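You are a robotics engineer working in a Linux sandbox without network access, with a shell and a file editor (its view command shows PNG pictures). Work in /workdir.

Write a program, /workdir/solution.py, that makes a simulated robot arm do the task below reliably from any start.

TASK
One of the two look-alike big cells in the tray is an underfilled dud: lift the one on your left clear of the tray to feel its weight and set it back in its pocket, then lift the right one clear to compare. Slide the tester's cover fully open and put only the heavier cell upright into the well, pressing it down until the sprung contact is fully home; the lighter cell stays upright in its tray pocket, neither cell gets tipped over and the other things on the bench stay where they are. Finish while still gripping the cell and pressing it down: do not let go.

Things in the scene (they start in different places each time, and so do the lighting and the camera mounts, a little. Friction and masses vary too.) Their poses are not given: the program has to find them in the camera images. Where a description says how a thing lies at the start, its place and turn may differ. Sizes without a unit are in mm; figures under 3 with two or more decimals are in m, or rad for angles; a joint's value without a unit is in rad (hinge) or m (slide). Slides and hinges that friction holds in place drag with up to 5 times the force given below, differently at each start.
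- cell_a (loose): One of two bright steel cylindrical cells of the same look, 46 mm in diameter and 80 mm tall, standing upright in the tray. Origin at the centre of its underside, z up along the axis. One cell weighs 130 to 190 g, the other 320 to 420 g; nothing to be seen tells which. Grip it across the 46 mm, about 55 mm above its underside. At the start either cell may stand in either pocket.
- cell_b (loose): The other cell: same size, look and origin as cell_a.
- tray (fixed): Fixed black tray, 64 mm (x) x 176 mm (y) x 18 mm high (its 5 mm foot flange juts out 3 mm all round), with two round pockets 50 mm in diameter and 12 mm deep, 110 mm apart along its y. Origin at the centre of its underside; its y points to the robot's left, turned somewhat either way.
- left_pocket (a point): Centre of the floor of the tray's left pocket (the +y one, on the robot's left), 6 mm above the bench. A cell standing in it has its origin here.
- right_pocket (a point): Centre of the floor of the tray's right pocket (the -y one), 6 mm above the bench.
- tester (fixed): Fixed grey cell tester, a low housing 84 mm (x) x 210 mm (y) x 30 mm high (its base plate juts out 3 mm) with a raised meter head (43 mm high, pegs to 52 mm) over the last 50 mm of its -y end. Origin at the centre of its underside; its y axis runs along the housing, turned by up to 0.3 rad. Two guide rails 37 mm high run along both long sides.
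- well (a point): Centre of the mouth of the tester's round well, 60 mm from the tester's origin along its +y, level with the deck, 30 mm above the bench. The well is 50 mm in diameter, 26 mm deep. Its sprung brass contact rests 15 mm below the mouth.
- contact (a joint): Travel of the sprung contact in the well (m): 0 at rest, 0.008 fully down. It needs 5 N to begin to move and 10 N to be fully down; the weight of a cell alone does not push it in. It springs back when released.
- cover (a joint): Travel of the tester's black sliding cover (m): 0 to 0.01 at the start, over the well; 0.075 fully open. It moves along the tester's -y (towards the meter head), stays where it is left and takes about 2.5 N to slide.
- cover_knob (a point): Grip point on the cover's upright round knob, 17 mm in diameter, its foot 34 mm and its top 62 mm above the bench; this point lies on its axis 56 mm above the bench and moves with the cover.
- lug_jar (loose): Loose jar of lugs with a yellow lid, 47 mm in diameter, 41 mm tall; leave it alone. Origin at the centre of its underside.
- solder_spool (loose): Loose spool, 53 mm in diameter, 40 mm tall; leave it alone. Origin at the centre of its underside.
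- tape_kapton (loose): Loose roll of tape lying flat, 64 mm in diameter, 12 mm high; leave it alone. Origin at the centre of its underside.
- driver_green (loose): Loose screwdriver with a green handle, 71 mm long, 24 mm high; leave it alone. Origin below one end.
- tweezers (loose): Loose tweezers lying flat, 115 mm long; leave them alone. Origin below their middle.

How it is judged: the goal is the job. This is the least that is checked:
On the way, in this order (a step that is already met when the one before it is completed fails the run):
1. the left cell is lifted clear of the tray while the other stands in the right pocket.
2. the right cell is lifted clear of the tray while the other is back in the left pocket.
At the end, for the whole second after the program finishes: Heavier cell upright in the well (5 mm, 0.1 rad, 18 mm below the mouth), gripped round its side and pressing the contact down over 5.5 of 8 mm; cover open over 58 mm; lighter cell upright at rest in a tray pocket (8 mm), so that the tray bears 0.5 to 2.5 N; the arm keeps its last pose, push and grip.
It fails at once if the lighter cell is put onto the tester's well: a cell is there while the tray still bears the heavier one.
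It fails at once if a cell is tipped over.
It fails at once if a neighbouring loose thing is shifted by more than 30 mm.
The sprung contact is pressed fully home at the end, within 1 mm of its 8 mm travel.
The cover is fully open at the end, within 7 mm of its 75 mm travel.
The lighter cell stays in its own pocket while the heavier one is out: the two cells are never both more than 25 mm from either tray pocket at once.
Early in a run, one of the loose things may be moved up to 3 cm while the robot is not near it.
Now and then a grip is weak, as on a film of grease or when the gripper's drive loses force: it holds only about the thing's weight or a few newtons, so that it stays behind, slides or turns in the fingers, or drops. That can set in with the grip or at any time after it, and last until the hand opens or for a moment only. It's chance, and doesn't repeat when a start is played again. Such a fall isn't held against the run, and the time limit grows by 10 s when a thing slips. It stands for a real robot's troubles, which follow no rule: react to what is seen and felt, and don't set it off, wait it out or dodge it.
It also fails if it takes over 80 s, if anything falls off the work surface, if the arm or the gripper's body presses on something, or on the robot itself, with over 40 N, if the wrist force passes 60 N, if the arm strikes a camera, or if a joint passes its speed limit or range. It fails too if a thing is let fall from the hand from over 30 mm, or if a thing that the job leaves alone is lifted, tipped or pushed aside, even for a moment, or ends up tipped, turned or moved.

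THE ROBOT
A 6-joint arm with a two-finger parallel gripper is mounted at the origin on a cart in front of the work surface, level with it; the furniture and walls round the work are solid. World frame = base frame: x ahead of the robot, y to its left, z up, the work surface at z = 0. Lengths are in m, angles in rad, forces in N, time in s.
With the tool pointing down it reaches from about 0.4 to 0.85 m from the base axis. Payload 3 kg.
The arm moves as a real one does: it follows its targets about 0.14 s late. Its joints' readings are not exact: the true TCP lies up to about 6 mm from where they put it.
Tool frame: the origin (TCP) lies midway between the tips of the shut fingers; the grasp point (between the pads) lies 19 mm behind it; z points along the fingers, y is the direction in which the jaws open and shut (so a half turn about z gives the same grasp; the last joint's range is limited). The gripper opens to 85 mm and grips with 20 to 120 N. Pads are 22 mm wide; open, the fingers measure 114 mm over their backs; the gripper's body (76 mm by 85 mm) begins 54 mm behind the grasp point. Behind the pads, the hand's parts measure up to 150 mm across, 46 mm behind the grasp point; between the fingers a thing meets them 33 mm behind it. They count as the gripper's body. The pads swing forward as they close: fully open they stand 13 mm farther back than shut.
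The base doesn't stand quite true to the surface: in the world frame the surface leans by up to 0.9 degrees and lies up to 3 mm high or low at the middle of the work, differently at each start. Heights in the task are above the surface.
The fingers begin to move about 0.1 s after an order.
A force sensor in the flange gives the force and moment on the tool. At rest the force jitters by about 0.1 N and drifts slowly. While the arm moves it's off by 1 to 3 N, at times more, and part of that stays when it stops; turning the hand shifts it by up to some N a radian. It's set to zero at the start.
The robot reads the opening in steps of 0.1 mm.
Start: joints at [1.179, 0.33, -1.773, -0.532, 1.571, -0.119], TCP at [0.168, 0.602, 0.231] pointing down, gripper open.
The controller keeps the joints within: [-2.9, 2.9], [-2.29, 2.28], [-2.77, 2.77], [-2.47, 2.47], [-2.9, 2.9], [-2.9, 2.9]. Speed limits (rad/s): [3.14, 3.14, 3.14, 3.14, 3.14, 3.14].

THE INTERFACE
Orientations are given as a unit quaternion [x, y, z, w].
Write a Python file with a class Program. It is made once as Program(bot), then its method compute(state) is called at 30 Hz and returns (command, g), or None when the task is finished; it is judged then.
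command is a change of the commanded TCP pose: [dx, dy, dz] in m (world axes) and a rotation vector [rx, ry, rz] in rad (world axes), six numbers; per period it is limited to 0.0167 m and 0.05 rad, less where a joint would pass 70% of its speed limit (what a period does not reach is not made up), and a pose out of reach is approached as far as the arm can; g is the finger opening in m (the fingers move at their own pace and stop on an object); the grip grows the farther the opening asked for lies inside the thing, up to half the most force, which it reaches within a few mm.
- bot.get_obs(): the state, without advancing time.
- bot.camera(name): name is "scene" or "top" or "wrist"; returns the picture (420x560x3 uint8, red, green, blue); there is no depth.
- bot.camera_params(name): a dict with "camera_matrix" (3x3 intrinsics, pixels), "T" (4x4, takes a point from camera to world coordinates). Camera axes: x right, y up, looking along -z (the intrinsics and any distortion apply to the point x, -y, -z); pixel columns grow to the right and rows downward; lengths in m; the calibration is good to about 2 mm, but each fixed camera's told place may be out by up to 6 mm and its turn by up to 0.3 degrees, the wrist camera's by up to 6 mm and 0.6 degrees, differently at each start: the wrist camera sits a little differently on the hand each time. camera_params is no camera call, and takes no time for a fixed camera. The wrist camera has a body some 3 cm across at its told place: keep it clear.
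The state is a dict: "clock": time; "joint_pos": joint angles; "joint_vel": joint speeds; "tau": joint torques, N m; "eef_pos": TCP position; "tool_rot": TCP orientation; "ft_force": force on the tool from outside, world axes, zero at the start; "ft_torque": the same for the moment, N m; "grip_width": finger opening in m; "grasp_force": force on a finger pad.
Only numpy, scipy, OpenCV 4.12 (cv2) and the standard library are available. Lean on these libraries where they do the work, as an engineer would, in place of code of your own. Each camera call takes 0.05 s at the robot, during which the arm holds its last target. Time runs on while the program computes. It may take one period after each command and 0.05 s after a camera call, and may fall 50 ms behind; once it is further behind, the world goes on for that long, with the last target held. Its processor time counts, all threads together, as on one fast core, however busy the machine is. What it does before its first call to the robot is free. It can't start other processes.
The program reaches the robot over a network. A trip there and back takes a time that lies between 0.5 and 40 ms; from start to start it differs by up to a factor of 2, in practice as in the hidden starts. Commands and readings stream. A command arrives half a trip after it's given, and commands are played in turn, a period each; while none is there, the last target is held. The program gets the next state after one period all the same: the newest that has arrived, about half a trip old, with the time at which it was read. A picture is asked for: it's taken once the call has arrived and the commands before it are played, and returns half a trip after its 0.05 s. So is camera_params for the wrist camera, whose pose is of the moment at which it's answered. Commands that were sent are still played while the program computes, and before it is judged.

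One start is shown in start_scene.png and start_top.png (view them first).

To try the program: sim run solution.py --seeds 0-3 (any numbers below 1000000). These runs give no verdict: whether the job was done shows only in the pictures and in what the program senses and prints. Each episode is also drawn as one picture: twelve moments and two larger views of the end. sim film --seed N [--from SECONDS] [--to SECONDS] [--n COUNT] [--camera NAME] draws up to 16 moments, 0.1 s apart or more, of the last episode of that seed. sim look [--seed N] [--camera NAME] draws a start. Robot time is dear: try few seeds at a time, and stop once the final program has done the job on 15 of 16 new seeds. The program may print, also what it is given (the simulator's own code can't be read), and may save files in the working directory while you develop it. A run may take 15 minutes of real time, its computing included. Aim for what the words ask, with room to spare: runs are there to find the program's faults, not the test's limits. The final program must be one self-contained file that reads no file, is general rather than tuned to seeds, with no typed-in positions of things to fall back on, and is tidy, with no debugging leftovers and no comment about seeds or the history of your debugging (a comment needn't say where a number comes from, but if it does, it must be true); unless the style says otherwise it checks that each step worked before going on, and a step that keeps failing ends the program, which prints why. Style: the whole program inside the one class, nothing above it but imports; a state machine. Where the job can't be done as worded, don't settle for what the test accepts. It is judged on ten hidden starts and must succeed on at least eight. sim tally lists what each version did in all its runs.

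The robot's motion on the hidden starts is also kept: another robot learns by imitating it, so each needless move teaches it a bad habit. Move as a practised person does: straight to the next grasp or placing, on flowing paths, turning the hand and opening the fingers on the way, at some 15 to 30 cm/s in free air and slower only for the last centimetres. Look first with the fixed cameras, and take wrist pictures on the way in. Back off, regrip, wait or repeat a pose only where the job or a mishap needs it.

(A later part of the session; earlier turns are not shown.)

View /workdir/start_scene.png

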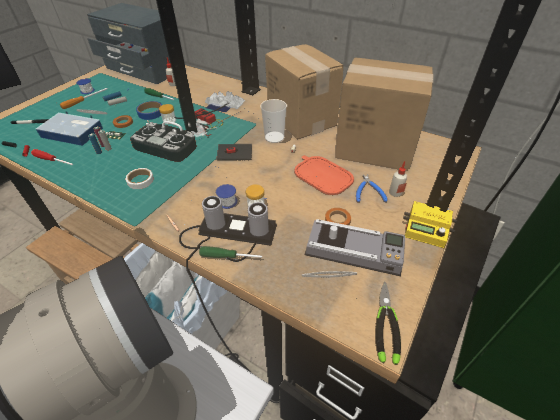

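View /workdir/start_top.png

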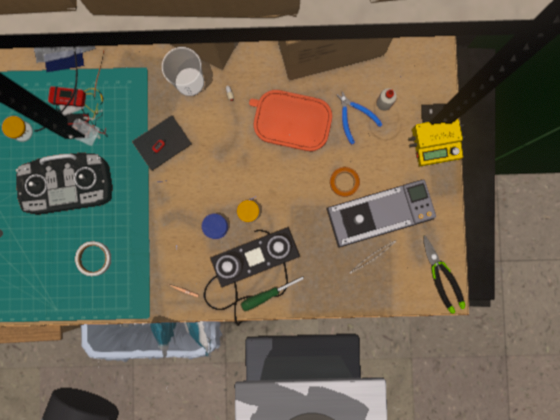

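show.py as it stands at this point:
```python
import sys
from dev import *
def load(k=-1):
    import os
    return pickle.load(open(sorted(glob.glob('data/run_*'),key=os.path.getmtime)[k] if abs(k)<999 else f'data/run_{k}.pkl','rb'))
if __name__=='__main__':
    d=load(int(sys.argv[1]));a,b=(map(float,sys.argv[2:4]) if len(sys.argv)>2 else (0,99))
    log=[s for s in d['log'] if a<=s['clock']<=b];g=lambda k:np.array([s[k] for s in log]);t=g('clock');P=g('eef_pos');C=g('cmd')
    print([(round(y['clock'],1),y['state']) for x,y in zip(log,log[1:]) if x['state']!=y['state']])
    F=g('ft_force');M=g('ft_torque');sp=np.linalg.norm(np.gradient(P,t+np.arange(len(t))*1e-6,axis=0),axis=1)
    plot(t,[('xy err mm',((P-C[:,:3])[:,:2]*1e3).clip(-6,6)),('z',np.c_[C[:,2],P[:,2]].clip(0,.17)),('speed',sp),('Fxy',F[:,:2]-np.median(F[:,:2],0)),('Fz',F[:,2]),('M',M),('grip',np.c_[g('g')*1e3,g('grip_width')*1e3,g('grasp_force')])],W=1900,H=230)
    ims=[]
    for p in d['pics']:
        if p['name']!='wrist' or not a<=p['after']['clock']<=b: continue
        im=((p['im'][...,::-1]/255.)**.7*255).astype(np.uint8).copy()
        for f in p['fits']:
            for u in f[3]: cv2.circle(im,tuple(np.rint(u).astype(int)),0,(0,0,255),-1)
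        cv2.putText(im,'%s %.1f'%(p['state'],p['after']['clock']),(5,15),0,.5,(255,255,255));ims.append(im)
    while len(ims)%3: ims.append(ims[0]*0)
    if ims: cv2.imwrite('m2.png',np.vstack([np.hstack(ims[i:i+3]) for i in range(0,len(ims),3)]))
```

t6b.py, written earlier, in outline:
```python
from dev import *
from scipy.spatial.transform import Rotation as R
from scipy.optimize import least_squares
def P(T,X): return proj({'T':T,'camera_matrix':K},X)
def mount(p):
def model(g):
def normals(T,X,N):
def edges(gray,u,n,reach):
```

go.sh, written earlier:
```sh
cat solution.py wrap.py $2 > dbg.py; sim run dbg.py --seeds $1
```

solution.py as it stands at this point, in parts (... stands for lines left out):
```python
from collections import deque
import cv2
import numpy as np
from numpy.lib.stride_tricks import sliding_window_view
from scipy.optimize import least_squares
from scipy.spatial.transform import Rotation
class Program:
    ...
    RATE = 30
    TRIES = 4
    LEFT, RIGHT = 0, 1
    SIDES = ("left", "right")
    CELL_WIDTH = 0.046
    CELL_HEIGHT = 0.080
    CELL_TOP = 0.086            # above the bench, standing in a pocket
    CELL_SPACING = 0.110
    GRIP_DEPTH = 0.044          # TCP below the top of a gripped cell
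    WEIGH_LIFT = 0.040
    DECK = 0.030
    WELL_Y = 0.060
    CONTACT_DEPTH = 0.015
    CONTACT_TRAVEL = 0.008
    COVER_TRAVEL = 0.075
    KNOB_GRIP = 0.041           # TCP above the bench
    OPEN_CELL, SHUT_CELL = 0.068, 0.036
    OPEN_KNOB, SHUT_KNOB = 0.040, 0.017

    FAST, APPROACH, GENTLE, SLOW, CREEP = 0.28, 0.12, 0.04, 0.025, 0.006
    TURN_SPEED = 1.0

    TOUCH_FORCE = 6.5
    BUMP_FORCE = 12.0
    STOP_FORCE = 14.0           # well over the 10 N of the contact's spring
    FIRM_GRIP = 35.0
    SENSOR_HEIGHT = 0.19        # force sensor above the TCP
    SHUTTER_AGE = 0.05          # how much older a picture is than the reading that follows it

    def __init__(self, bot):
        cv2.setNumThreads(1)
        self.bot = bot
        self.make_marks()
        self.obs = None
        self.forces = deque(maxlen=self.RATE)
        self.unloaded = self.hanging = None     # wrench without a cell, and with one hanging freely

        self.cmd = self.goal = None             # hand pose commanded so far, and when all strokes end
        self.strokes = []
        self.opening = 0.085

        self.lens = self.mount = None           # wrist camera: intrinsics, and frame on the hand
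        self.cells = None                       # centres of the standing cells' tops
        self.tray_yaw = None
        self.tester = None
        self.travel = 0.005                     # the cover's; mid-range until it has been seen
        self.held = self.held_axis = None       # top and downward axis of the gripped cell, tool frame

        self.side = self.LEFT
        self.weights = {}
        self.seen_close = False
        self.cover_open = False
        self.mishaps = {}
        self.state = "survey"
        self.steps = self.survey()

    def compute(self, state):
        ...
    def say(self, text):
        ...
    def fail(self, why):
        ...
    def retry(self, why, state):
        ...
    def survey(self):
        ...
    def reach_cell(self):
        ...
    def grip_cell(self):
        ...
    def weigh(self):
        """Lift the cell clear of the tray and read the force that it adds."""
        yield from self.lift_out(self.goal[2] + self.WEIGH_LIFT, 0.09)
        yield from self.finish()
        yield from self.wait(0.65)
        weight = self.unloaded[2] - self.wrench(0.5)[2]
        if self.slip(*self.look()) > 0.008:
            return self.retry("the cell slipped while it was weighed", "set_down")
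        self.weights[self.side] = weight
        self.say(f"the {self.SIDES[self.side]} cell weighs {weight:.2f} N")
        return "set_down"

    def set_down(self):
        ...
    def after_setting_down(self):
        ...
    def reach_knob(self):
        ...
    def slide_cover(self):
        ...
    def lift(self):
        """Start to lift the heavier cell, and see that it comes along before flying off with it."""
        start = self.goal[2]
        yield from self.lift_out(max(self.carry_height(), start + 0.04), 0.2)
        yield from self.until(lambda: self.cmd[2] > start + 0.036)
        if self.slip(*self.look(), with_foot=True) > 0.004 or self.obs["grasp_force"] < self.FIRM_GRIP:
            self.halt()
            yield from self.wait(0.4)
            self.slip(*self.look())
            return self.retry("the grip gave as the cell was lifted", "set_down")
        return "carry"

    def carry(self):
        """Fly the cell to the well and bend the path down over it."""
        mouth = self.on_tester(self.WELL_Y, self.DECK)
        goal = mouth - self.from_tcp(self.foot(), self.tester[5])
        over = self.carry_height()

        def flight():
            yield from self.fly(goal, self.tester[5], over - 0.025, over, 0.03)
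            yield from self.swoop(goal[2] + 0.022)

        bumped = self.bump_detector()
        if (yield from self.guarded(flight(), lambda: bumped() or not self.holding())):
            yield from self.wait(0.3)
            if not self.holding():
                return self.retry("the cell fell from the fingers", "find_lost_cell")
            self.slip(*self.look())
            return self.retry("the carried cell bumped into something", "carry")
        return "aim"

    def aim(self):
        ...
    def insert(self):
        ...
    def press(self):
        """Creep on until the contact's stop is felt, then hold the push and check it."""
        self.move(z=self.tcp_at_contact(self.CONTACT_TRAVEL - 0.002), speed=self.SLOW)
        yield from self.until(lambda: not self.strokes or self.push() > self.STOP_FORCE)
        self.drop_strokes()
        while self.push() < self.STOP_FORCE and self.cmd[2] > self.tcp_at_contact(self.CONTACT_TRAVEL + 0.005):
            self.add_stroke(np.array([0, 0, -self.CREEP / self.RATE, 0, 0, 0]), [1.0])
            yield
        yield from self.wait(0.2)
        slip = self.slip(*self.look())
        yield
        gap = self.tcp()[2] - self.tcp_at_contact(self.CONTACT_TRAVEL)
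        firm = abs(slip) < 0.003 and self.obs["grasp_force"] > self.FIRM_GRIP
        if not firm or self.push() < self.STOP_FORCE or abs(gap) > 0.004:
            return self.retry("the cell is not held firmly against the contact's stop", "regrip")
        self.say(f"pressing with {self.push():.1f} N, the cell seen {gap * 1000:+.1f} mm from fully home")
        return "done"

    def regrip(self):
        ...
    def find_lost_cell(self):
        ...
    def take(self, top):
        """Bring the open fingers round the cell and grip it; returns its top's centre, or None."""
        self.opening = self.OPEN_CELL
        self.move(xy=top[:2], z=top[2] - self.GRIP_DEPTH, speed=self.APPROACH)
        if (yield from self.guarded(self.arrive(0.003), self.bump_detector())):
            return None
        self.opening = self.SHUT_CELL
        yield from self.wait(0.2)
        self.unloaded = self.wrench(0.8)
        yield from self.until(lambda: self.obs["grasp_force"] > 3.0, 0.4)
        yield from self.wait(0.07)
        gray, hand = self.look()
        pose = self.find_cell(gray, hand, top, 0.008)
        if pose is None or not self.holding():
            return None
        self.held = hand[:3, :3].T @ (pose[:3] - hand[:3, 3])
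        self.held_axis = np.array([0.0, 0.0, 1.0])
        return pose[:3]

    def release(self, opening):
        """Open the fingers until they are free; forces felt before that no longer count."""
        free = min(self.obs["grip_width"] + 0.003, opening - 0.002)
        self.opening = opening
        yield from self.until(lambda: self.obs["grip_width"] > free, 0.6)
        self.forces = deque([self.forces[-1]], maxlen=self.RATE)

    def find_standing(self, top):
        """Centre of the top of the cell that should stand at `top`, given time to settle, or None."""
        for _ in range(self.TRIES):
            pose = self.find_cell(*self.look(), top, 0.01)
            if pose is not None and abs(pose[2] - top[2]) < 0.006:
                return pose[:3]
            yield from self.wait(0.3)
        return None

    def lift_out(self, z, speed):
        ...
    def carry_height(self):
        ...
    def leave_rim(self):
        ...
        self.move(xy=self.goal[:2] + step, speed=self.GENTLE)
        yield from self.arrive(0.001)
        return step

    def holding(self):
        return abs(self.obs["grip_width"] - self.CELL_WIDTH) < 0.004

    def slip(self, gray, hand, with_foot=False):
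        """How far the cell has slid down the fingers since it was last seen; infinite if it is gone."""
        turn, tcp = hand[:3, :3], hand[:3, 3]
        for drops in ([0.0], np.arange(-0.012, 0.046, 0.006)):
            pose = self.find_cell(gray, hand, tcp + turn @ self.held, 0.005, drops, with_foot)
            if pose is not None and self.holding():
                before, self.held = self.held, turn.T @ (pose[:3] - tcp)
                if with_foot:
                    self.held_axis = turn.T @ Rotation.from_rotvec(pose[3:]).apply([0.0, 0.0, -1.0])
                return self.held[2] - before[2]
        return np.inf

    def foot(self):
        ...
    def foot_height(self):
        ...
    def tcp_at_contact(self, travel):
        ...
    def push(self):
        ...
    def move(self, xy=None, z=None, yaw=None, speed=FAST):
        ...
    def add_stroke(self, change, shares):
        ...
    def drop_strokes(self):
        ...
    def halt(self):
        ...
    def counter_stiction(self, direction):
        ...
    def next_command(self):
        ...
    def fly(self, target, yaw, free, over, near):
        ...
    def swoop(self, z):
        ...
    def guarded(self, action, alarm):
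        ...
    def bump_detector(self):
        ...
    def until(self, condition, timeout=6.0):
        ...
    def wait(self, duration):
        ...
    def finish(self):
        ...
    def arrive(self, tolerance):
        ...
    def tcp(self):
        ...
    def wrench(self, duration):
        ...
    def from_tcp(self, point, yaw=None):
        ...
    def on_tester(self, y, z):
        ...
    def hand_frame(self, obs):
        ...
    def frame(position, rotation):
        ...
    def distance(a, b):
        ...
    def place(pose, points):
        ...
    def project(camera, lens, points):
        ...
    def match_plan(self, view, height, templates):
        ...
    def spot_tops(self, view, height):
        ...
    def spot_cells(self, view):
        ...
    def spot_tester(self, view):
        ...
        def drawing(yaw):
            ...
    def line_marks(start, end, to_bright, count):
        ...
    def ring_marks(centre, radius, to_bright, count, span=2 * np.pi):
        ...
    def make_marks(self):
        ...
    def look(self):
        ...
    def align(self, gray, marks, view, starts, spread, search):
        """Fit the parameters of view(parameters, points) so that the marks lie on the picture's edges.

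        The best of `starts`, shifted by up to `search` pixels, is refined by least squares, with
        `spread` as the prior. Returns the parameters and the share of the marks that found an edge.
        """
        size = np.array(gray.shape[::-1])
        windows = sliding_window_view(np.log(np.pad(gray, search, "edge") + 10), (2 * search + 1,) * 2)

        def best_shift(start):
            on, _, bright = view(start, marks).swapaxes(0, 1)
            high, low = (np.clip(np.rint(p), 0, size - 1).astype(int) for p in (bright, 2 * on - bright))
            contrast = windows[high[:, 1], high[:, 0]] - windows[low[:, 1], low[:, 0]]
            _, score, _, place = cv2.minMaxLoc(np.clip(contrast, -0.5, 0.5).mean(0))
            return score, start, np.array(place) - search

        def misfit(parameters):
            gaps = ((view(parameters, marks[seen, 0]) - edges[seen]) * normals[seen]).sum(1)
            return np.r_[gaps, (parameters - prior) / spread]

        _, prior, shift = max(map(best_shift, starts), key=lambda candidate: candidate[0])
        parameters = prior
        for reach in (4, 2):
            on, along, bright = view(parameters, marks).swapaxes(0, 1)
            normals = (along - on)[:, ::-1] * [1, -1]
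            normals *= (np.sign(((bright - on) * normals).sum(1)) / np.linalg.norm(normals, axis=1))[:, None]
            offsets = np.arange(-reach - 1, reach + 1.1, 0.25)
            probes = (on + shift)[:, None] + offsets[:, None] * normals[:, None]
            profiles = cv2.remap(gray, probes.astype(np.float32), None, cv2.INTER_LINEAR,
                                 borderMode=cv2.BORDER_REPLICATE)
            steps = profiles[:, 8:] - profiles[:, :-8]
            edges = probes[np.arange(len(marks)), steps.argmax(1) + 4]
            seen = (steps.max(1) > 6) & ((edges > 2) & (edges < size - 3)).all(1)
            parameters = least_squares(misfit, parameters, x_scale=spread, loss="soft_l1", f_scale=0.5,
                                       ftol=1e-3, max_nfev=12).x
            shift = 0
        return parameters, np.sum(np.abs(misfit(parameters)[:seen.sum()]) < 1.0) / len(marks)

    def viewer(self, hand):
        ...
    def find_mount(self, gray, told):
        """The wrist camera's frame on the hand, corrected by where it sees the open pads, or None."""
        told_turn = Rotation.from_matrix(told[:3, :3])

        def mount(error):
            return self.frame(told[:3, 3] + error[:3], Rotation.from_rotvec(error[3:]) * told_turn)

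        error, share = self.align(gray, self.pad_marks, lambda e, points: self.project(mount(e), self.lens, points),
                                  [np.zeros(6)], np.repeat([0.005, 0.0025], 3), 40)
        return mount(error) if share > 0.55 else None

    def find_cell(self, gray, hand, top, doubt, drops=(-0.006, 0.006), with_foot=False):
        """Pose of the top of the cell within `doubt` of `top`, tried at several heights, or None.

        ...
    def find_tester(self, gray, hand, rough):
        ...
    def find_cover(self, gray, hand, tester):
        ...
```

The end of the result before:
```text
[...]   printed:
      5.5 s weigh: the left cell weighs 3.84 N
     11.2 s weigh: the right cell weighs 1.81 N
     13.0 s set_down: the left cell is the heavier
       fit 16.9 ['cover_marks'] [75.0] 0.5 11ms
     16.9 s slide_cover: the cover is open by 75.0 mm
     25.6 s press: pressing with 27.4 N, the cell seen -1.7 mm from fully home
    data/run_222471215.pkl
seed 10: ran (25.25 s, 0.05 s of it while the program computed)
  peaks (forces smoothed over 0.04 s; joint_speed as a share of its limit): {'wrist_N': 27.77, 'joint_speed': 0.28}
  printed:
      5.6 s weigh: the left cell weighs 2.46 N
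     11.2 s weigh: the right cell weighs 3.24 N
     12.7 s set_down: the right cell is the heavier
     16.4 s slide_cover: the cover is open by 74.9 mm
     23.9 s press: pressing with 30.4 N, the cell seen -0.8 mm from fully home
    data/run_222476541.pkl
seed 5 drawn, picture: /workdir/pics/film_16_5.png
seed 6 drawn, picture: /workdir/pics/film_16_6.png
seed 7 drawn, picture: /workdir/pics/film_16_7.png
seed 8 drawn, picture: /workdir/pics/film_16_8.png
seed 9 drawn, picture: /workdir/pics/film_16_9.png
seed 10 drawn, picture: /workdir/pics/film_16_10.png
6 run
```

```bash
cd /workdir; python3 an.py -6; cat > t14.py <<'E'
from show import *
from solution import Program
import t6b,os
p=Program(None);p.lens=t6b.K;A=p.align;R=[]
def al(*a):
    r=A(*a);R.append(r);return r
p.align=al
for i in range(40):
    p.find_mount(cv2.GaussianBlur(cv2.imread(f'looks/wrist_{i}.png',0).astype(np.float32),(0,0),.6),t6b.T0)
print([round(float(r[1]),2) for r in R]);print(R[6])
fs=sorted(glob.glob('data/run_*'),key=os.path.getmtime)[-6:];ims=[]
for f in fs:
    d=pickle.load(open(f,'rb'));log=[s for s in d['log'] if 2<s['clock']<20];print(d['pics'][0]['fits'][0][1:3])
    plot([s['clock'] for s in log],[(f,np.c_[np.clip([s['ft_force'][2] for s in log],-6,3),[s['grasp_force']/30-7 for s in log],[s['eef_pos'][2]*30-1 for s in log]])],W=1900,H=260);ims.append(cv2.imread('m.png'))
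cv2.imwrite('m.png',np.vstack(ims))
E
python3 t14.py
```

View /workdir/m.png

```text
222411848.pkl [('brass', [1.0, -0.2], np.float64(0.96))] well lat 1.1 tray lat 2.1 [[4.7, 4.5, 3.9, 4.2, 4.3], [2.1, 1.7, 1.3, 1.1, 1.7]] diff [2.56 2.75 2.64 3.17 2.64]
222432412.pkl [('brass', [1.3, 0.4], np.float64(0.88))] well lat 0.8 tray lat 1.5 [[2.6, 2.5, 0.1, 2.0, 2.3], [4.6, 4.5, 3.8, 4.3, 4.3]] diff [1.96 2.06 3.71 2.27 1.97]
222440069.pkl [('brass', [0.5, -0.1], np.float64(0.85))] well lat 1.2 tray lat 1.7 [[4.2, 4.0, 3.8, 4.0, 4.1], [2.3, 2.2, 1.3, 1.2, 2.2]] diff [1.82 1.83 2.5  2.81 1.99]
222453948.pkl [('brass', [1.1, 0.2], np.float64(0.88))] well lat 1.0 tray lat 2.9 [[4.3, 4.4, 3.3, 3.2, 3.7], [1.8, 1.6, 1.9, 2.0, 1.4]] diff [2.48 2.76 1.41 1.16 2.32]
222471215.pkl [('brass', [1.0, -1.1], np.float64(0.77))] well lat 1.1 tray lat 1.5 [[3.8, 4.1, 3.3, 3.5, 4.1], [2.0, 2.2, 1.5, 1.3, 2.2]] diff [1.78 1.93 1.74 2.23 1.9 ]
222476541.pkl [('brass', [0.5, 0.3], np.float64(0.88))] well lat 0.8 tray lat 1.7 [[2.5, 3.0, 1.7, 1.7, 2.2], [3.4, 2.8, 3.1, 3.7, 3.4]] diff [0.91 0.18 1.41 1.93 1.21]
[0.84, 0.86, 0.79, 0.86, 0.84, 0.88, 0.47, 0.84, 0.83, 0.86, 0.86, 0.75, 0.86, 0.86, 0.83, 0.59, 0.82, 0.63, 0.81, 0.84, 0.88, 0.86, 0.84, 0.85, 0.88, 0.83, 0.82, 0.86, 0.88, 0.82, 0.8, 0.9, 0.86, 0.9, 0.84, 0.6, 0.87, 0.75, 0.85, 0.88]
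(array([ 0.0049, -0.0002, -0.0002,  0.0023,  0.0005, -0.0066]), np.float64(0.4666666666666667))
(array([ 0.0022, -0.0016,  0.0048, -0.0009, -0.0012,  0.0008]), np.float64(0.65))
(array([ 0.0014,  0.0018,  0.0025, -0.0014,  0.0016,  0.0029]), np.float64(0.8416666666666667))
(array([ 0.003 ,  0.0019,  0.0022,  0.0012,  0.0003, -0.0069]), np.float64(0.825))
(array([-0.0026, -0.0019, -0.0018, -0.0017, -0.0004, -0.0047]), np.float64(0.875))
(array([ 0.0018, -0.0025,  0.0025, -0.0013, -0.002 , -0.0008]), np.float64(0.8583333333333333))
(array([ 0.0052,  0.0038, -0.0019, -0.0049, -0.0001,  0.0056]), np.float64(0.8583333333333333))
```

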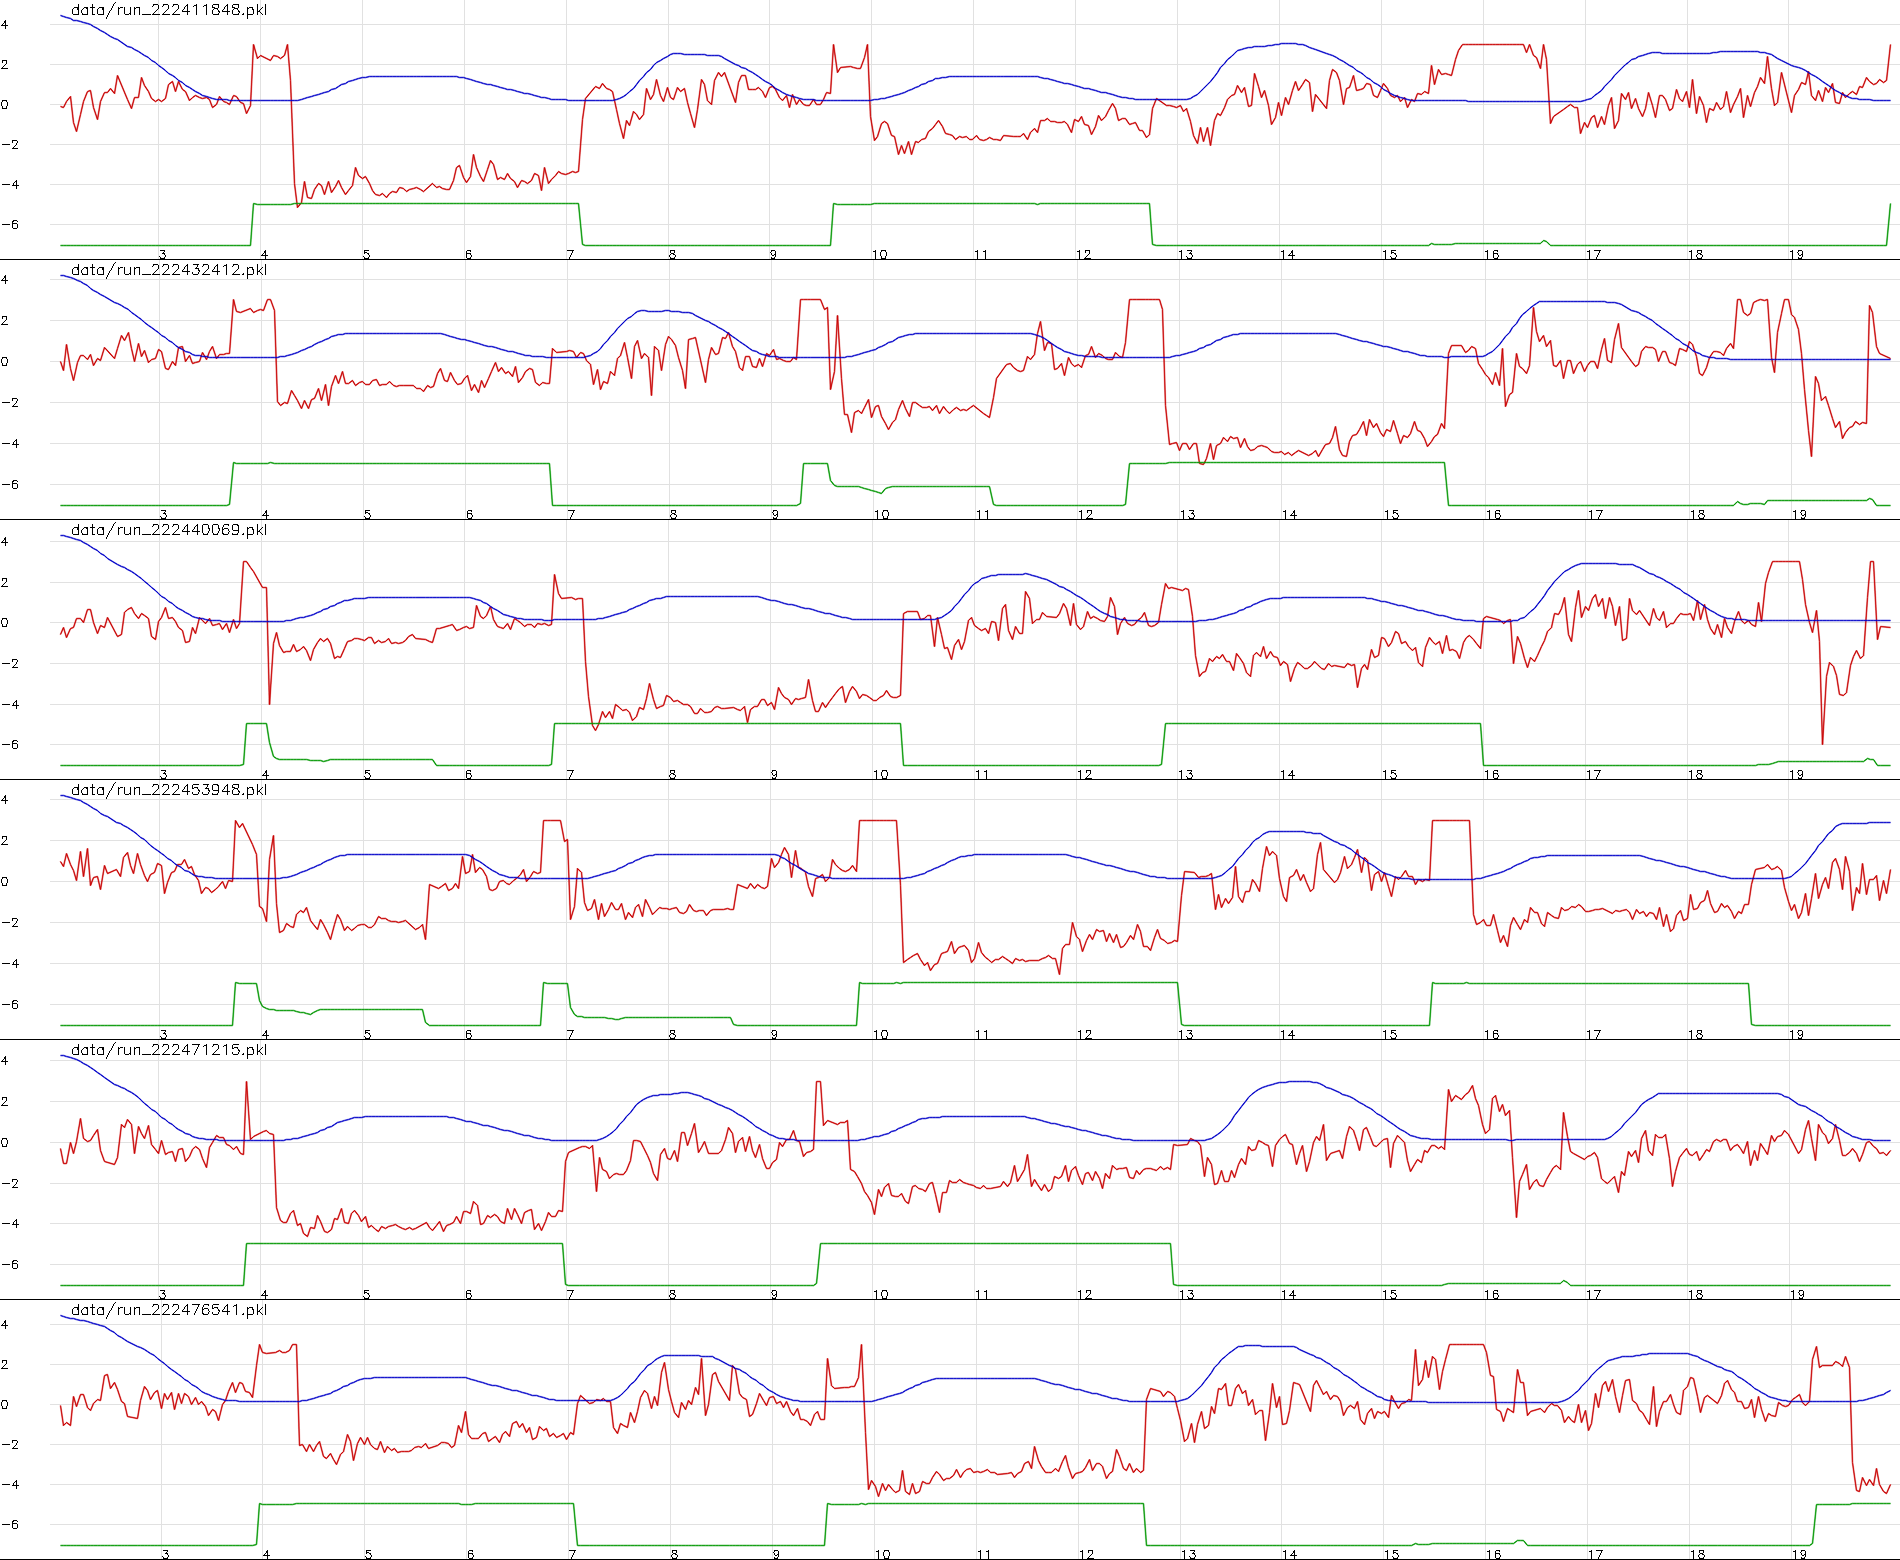

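```bash
cd /workdir; cat > t15.py <<'E'
from show import *
import os
rows=[]
for f in sorted(glob.glob('data/run_*'),key=os.path.getmtime)[1:]:
    log=pickle.load(open(f,'rb'))['log'];z=np.array([s['ft_force'][2] for s in log]);gf=np.array([s['grasp_force'] for s in log]);st=np.array([s['state'] for s in log]);h=np.array([s['eef_pos'][2] for s in log])
    W=[]
    for i in np.flatnonzero((st[:-1]=='weigh')&(st[1:]=='set_down')):
        if gf[i]<45 or (i+30<len(st) and st[i+30]!='set_down'): continue
        a=i
        while gf[a]>1:a-=1
        a0=a
        while gf[a0]<1 and a0>a-62:a0-=1
        a0+=2;b=i
        while gf[b]>1:b+=1
        u=a+np.argmax(h[a:]>h[a]+.013);dn=i+np.argmax(h[i:]<h[a]+.014)
        W.append([z[b+1:b+6].mean()-z[b-9:b-1].mean(),z[a-26:a-2].mean()-z[i-15:i].mean(),z[a0:a-2].mean()-z[u:i].mean(),z[a0:a-2].mean()-z[u:dn].mean(),-z[u:i].mean(),-z[u:dn].mean()])
    if len(W)==2: rows.append(np.abs(np.subtract(*W)));print(rows[-1].round(2))
r=np.array(rows);r=r[r[:,0]>1];print((r-r[:,:1]).std(0),r.min(0),r.std(0))
E
python3 t15.py
python3 - <<'E'
s=open('solution.py').read()
s=s.replace("""        error, share = self.align(gray, self.pad_marks, lambda e, points: self.project(mount(e), self.lens, points),
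                                  [np.zeros(6)], np.repeat([0.005, 0.0025], 3), 40)""","""        starts = [np.array([0, 0, depth, 0, 0, 0]) for depth in (-0.003, 0.0, 0.003, 0.006)]
        error, share = self.align(gray, self.pad_marks, lambda e, points: self.project(mount(e), self.lens, points),
                                  starts, np.repeat([0.005, 0.0025], 3), 40)""").replace("for reach in (4, 2):","for reach in (4, 2, 2):")
open('solution.py','w').write(s)
E
python3 t14.py | head -2
```

```text
[1.98 1.32 1.34 1.48 1.46 1.59]
[2.46 1.86 1.9  2.22 1.99 2.31]
[0.92 2.24 1.99 1.98 2.18 2.17]
[3.13 3.14 2.71 2.57 2.73 2.59]
[3.17 2.56 2.43 2.44 2.5  2.52]
[3.04 3.3  2.9  2.81 3.   2.91]
[2.81 1.82 2.09 2.22 2.15 2.28]
[1.16 2.48 2.11 1.93 1.93 1.75]
[2.23 1.78 1.93 2.11 1.66 1.84]
[1.93 0.91 1.35 1.43 1.47 1.55]
[0.     0.6959 0.4978 0.4216 0.4296 0.3483] [1.1571 0.9072 1.3388 1.43   1.4555 1.549 ] [0.6386 0.7556 0.5079 0.4379 0.518  0.4571]
[0.84, 0.86, 0.8, 0.86, 0.88, 0.88, 0.87, 0.83, 0.83, 0.84, 0.86, 0.82, 0.86, 0.86, 0.83, 0.87, 0.82, 0.85, 0.82, 0.84, 0.88, 0.86, 0.84, 0.82, 0.88, 0.84, 0.82, 0.86, 0.88, 0.82, 0.84, 0.9, 0.86, 0.89, 0.84, 0.84, 0.87, 0.86, 0.85, 0.88]
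(array([ 0.0015, -0.0027,  0.0053, -0.0077,  0.0007, -0.0001]), np.float64(0.8666666666666667))
```

```bash
cd /workdir; python3 - <<'E'
s=open('solution.py').read()
s=s.replace('''        yield from self.lift_out(self.goal[2] + self.WEIGH_LIFT, 0.09)
        yield from self.finish()
        yield from self.wait(0.65)
        weight = self.unloaded[2] - self.wrench(0.5)[2]
        if self.slip(*self.look()) > 0.008:
            return self.retry("the cell slipped while it was weighed", "set_down")
''','''        def heft():
            yield from self.lift_out(self.goal[2] + self.WEIGH_LIFT, 0.09)
            yield from self.finish()
            yield from self.wait(0.6)

        gave = yield from self.guarded(heft(), self.grip_weak)
        weight = self.unloaded[2] - self.wrench(0.85)[2]
        if gave or self.slip(*self.look()) > 0.008:
            yield from self.take_stock()
            return self.retry(f"the {self.SIDES[self.side]} cell slipped while it was weighed", "set_down")
''')
s=s.replace('''        yield from self.lift_out(max(self.carry_height(), start + 0.04), 0.2)
        yield from self.until(lambda: self.cmd[2] > start + 0.036)
        if self.slip(*self.look(), with_foot=True) > 0.004 or self.obs["grasp_force"] < self.FIRM_GRIP:
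            self.halt()
            yield from self.wait(0.4)
            self.slip(*self.look())
            return self.retry("the grip gave as the cell was lifted", "set_down")
''','''
        def rise():
            yield from self.lift_out(max(self.carry_height(), start + 0.04), 0.2)
            yield from self.until(lambda: self.cmd[2] > start + 0.036)

        if (yield from self.guarded(rise(), self.grip_weak)) or self.slip(*self.look(), with_foot=True) > 0.004:
            yield from self.take_stock()
            return self.retry("the cell slipped as it was lifted", "set_down")
''')
s=s.replace('''            yield from self.wait(0.3)
            if not self.holding():
                return self.retry("the cell fell from the fingers", "find_lost_cell")
            self.slip(*self.look())
''','''            yield from self.take_stock()
            if not self.holding():
                return self.retry("the cell fell from the fingers", "find_lost_cell")
''')
s=s.replace('''    def slip(self''','''    def grip_weak(self):
        return self.obs["grasp_force"] < self.FIRM_GRIP

    def take_stock(self):
        """After a mishap: stop, let things come to rest, and see where the cell now is in the fingers."""
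        self.halt()
        yield from self.wait(0.2)
        self.slip(*self.look())

    def slip(self''')
s=s.replace('''        firm = abs(slip) < 0.003 and self.obs["grasp_force"] > self.FIRM_GRIP
        if not firm or self.push()''','''        if abs(slip) > 0.003 or self.grip_weak() or self.push()''')
s=s.replace("FIRM_GRIP = 35.0","FIRM_GRIP = 45.0").replace("maxlen=self.RATE","maxlen=2 * self.RATE").replace("self.unloaded = self.wrench(0.8)","self.unloaded = self.wrench(2.0)")
open('solution.py','w').write(s)
E
cat > f1.py <<'E'

_W=Program
class Program(_W):
    _a=_b=0
    def set_down(s):
        if not s._a and s.LEFT in s.weights: s._a=1; s.cells[0,:2]+=[-.004,.003]; print('   inject pocket offset')
        return (yield from super().set_down())
    def find_tester(s,g,h,rough):
        p=super().find_tester(g,h,rough)
        if not rough and not s._b: s._b=1; print('   inject well offset',p[:2]); p[:2]+=[.004,-.004]
        return p
    def leave_rim(s):
        r=yield from super().leave_rim(); print('   step',r*1e3); return r
E
cat > f2.py <<'E'

_W=Program
class Program(_W):
    _n=0;_when=None
    def compute(s,st):
        r=super().compute(st)
        if r is None: return r
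        if s.state=='carry' and s._when is None and s.distance(s.tcp(),s.on_tester(.06,.03))<[.09,.05,.012][int(s.tester[0]*1e5)%3]: s._when=st['clock']; print('   inject drop',s.distance(s.tcp(),s.on_tester(.06,.03)))
        if s._when and st['clock']<s._when+.45: return r[0],.047
        return r
E
bash go.sh 11 f1.py; python3 show.py -1; bash go.sh 12-14 f2.py
```

View /workdir/m.png

```text
seed 11: ran (15.59 s, 0.05 s of it while the program computed)
  peaks (forces smoothed over 0.04 s; joint_speed as a share of its limit): {'wrist_N': 45.13, 'joint_speed': 0.2}
  printed:
      5.6 s weigh: the left cell weighs 4.61 N
       inject pocket offset
       step [ 0.99010071 -1.73772857]
      7.8 s set_down: the cell caught on the pocket's rim
       step [ 1.6949698 -1.061639 ]
      9.4 s set_down: the cell caught on the pocket's rim
       fit 10.0 ['cell_marks'] [484.0, 136.7, 86.5, -0.2, 2.2, -0.0] 0.58 15ms
       step [-1.68331742 -1.08001966]
     11.1 s set_down: the cell caught on the pocket's rim
       fit 11.5 ['cell_marks'] [480.2, 135.4, 88.7, -0.1, 2.2, 0.0] 0.57 9ms
       step [1.62305547 1.1686278 ]
     12.7 s set_down: the cell caught on the pocket's rim
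       step [ 1.98046724 -0.27883598]
     14.3 s set_down: giving up: the cell caught on the pocket's rim
    data/run_222590613.pkl
seed 11 drawn, picture: /workdir/pics/film_17_11.png
1 run
[(2.7, 'grip_cell'), (4.0, 'weigh'), (5.6, 'set_down'), (14.3, 'failed')]
seed 12: ran (23.72 s, 0.06 s of it while the program computed)
  peaks (forces smoothed over 0.04 s; joint_speed as a share of its limit): {'wrist_N': 10.7, 'joint_speed': 0.34}
  printed:
      5.4 s weigh: the left cell weighs 1.95 N
     11.0 s weigh: the right cell weighs 3.89 N
     12.5 s set_down: the right cell is the heavier
     16.3 s slide_cover: the cover is open by 75.2 mm
       inject drop 0.0897779963133794
       fit 20.8 ['cell_marks'] [470.5, -31.3, 139.6, -0.1, 0.0, -0.0] 0.09 19ms
       fit 20.8 ['cell_marks'] [467.1, -34.1, 110.7, 0.0, -0.0, -0.0] 0.11 18ms
       fit 21.1 ['cell_marks'] [466.5, -43.7, 133.0, 0.1, 0.0, -0.0] 0.11 17ms
       fit 21.1 ['cell_marks'] [467.2, -44.0, 98.8, 0.1, 0.0, -0.0] 0.11 19ms
     21.1 s insert: the cell fell from the fingers
       fit 22.3 ['cell_marks'] [596.0, -150.0, 96.1, 0.0, 0.0, 0.0] 0.0 12ms
       fit 22.3 ['cell_marks'] [672.0, -150.0, 72.1, 0.0, 0.0, 0.0] 0.0 7ms
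       fit 22.3 ['cell_marks'] [438.4, 147.4, 74.1, 0.0, -0.0, 0.0] 0.02 28ms
       fit 22.3 ['cell_marks'] [476.0, 142.4, 65.3, -0.0, -0.0, -0.0] 0.03 19ms
     22.3 s find_lost_cell: giving up: the fallen cell is not seen standing anywhere
    data/run_222636089.pkl
seed 13: stopped at 18.36 s: the force at the wrist passed 60 N (18.36 s)
  peaks (forces smoothed over 0.04 s; joint_speed as a share of its limit): {'wrist_N': 69.53, 'joint_speed': 0.31}
  printed:
      5.3 s weigh: the left cell weighs 4.55 N
     10.9 s weigh: the right cell weighs 1.90 N
     12.4 s set_down: the left cell is the heavier
       fit 16.4 ['cover_marks'] [74.9] 0.28 14ms
     16.4 s slide_cover: the cover is not seen fully open
seed 14: ran (25.45 s)
  peaks (forces smoothed over 0.04 s; joint_speed as a share of its limit): {'wrist_N': 14.66, 'joint_speed': 0.34}
  printed:
      5.5 s weigh: the left cell weighs 4.37 N
     11.0 s weigh: the right cell weighs 2.17 N
     12.8 s set_down: the left cell is the heavier
     16.9 s slide_cover: the cover is open by 75.1 mm
       inject drop 0.08139575968897117
       fit 22.7 ['cell_marks'] [515.9, -133.4, 168.9, 0.0, -0.0, 0.0] 0.09 23ms
       fit 22.7 ['cell_marks'] [511.0, -127.5, 143.7, -0.1, -0.0, 0.0] 0.12 21ms
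       fit 23.0 ['cell_marks'] [516.1, -135.7, 137.2, -0.0, -0.1, 0.0] 0.15 21ms
       fit 23.0 ['cell_marks'] [512.1, -135.7, 130.5, -0.1, -0.2, 0.0] 0.17 23ms
     23.0 s insert: the cell fell from the fingers
       fit 24.1 ['cell_marks'] [494.0, 84.0, 88.5, 0.0, 0.0, 0.0] 0.0 11ms
       fit 24.1 ['cell_marks'] [504.0, 98.0, 96.5, 0.0, 0.0, 0.0] 0.0 10ms
       fit 24.1 ['cell_marks'] [478.0, 96.0, 88.5, 0.0, 0.0, 0.0] 0.0 8ms
       fit 24.1 ['cell_marks'] [494.0, 94.0, 96.5, 0.0, 0.0, 0.0] 0.0 7ms
     24.1 s find_lost_cell: giving up: the fallen cell is not seen standing anywhere
    data/run_222639566.pkl
seed 12 drawn, picture: /workdir/pics/film_20_12.png
seed 13 drawn, picture: /workdir/pics/film_20_13.png
seed 14 drawn, picture: /workdir/pics/film_20_14.png
3 run
```

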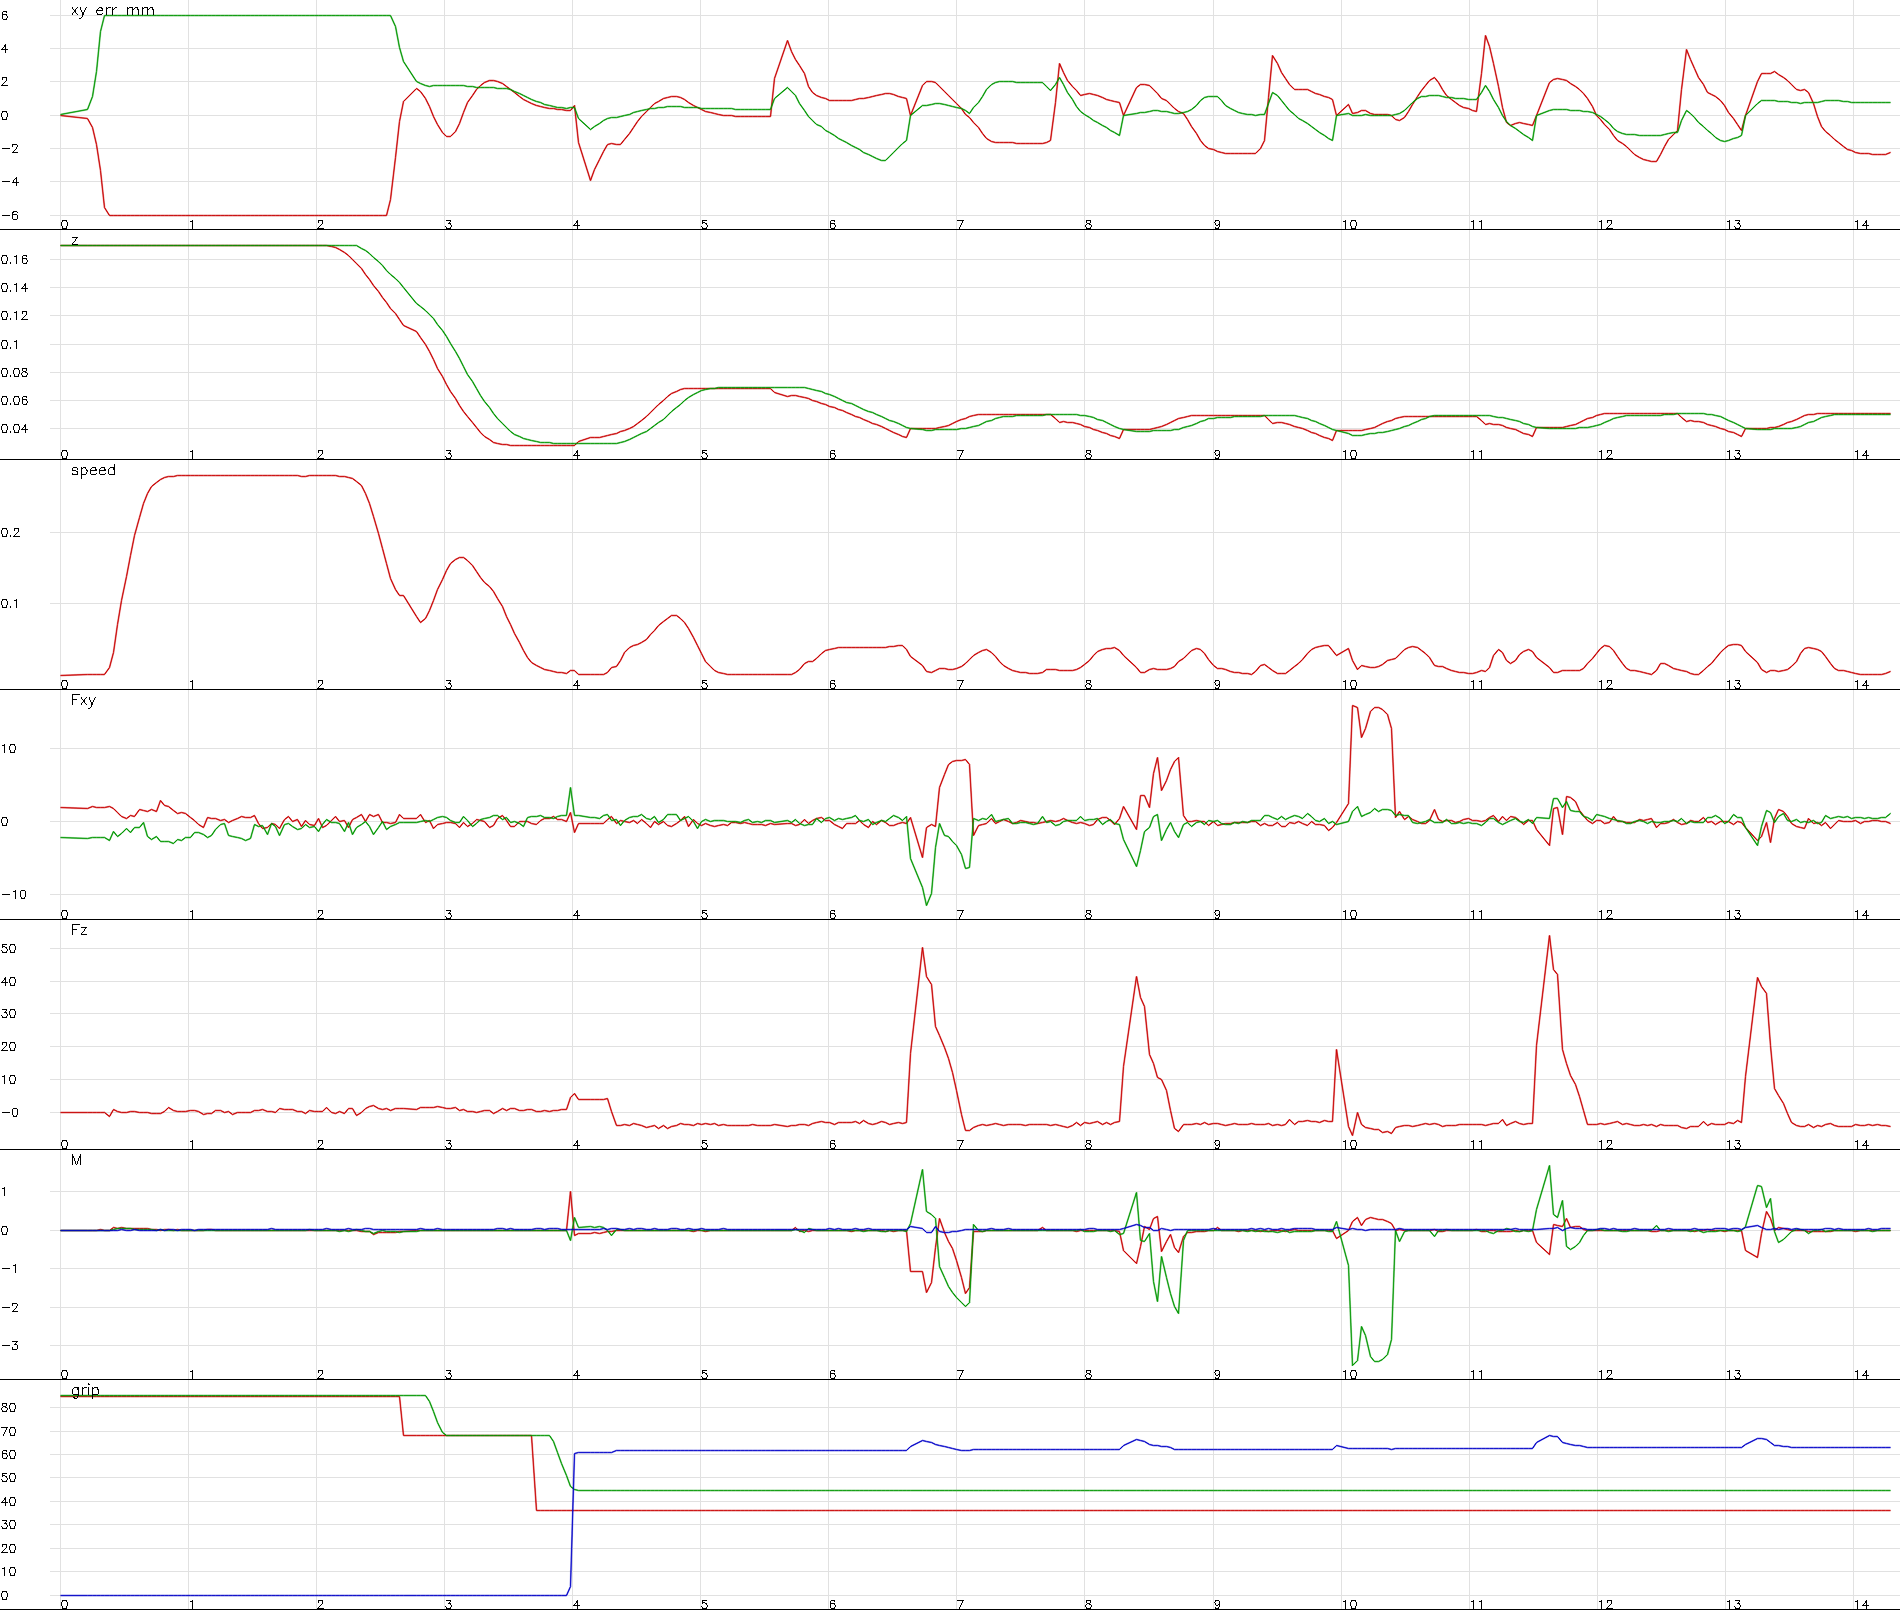

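```bash
cd /workdir; sim film --seed 13 --from 15.9 --to 18.4 --n 12 --camera wrist; sim film --seed 12 --from 20.2 --to 22.4 --n 12 --camera wrist;  sim film --seed 14 --from 22 --to 24.2 --n 12 --camera wrist
```

```text
picture: /workdir/pics/part_0_13.png
picture: /workdir/pics/part_1_12.png
picture: /workdir/pics/part_2_14.png
```

View /workdir/pics/part_0_13.png

View /workdir/pics/part_1_12.png

View /workdir/pics/part_2_14.png

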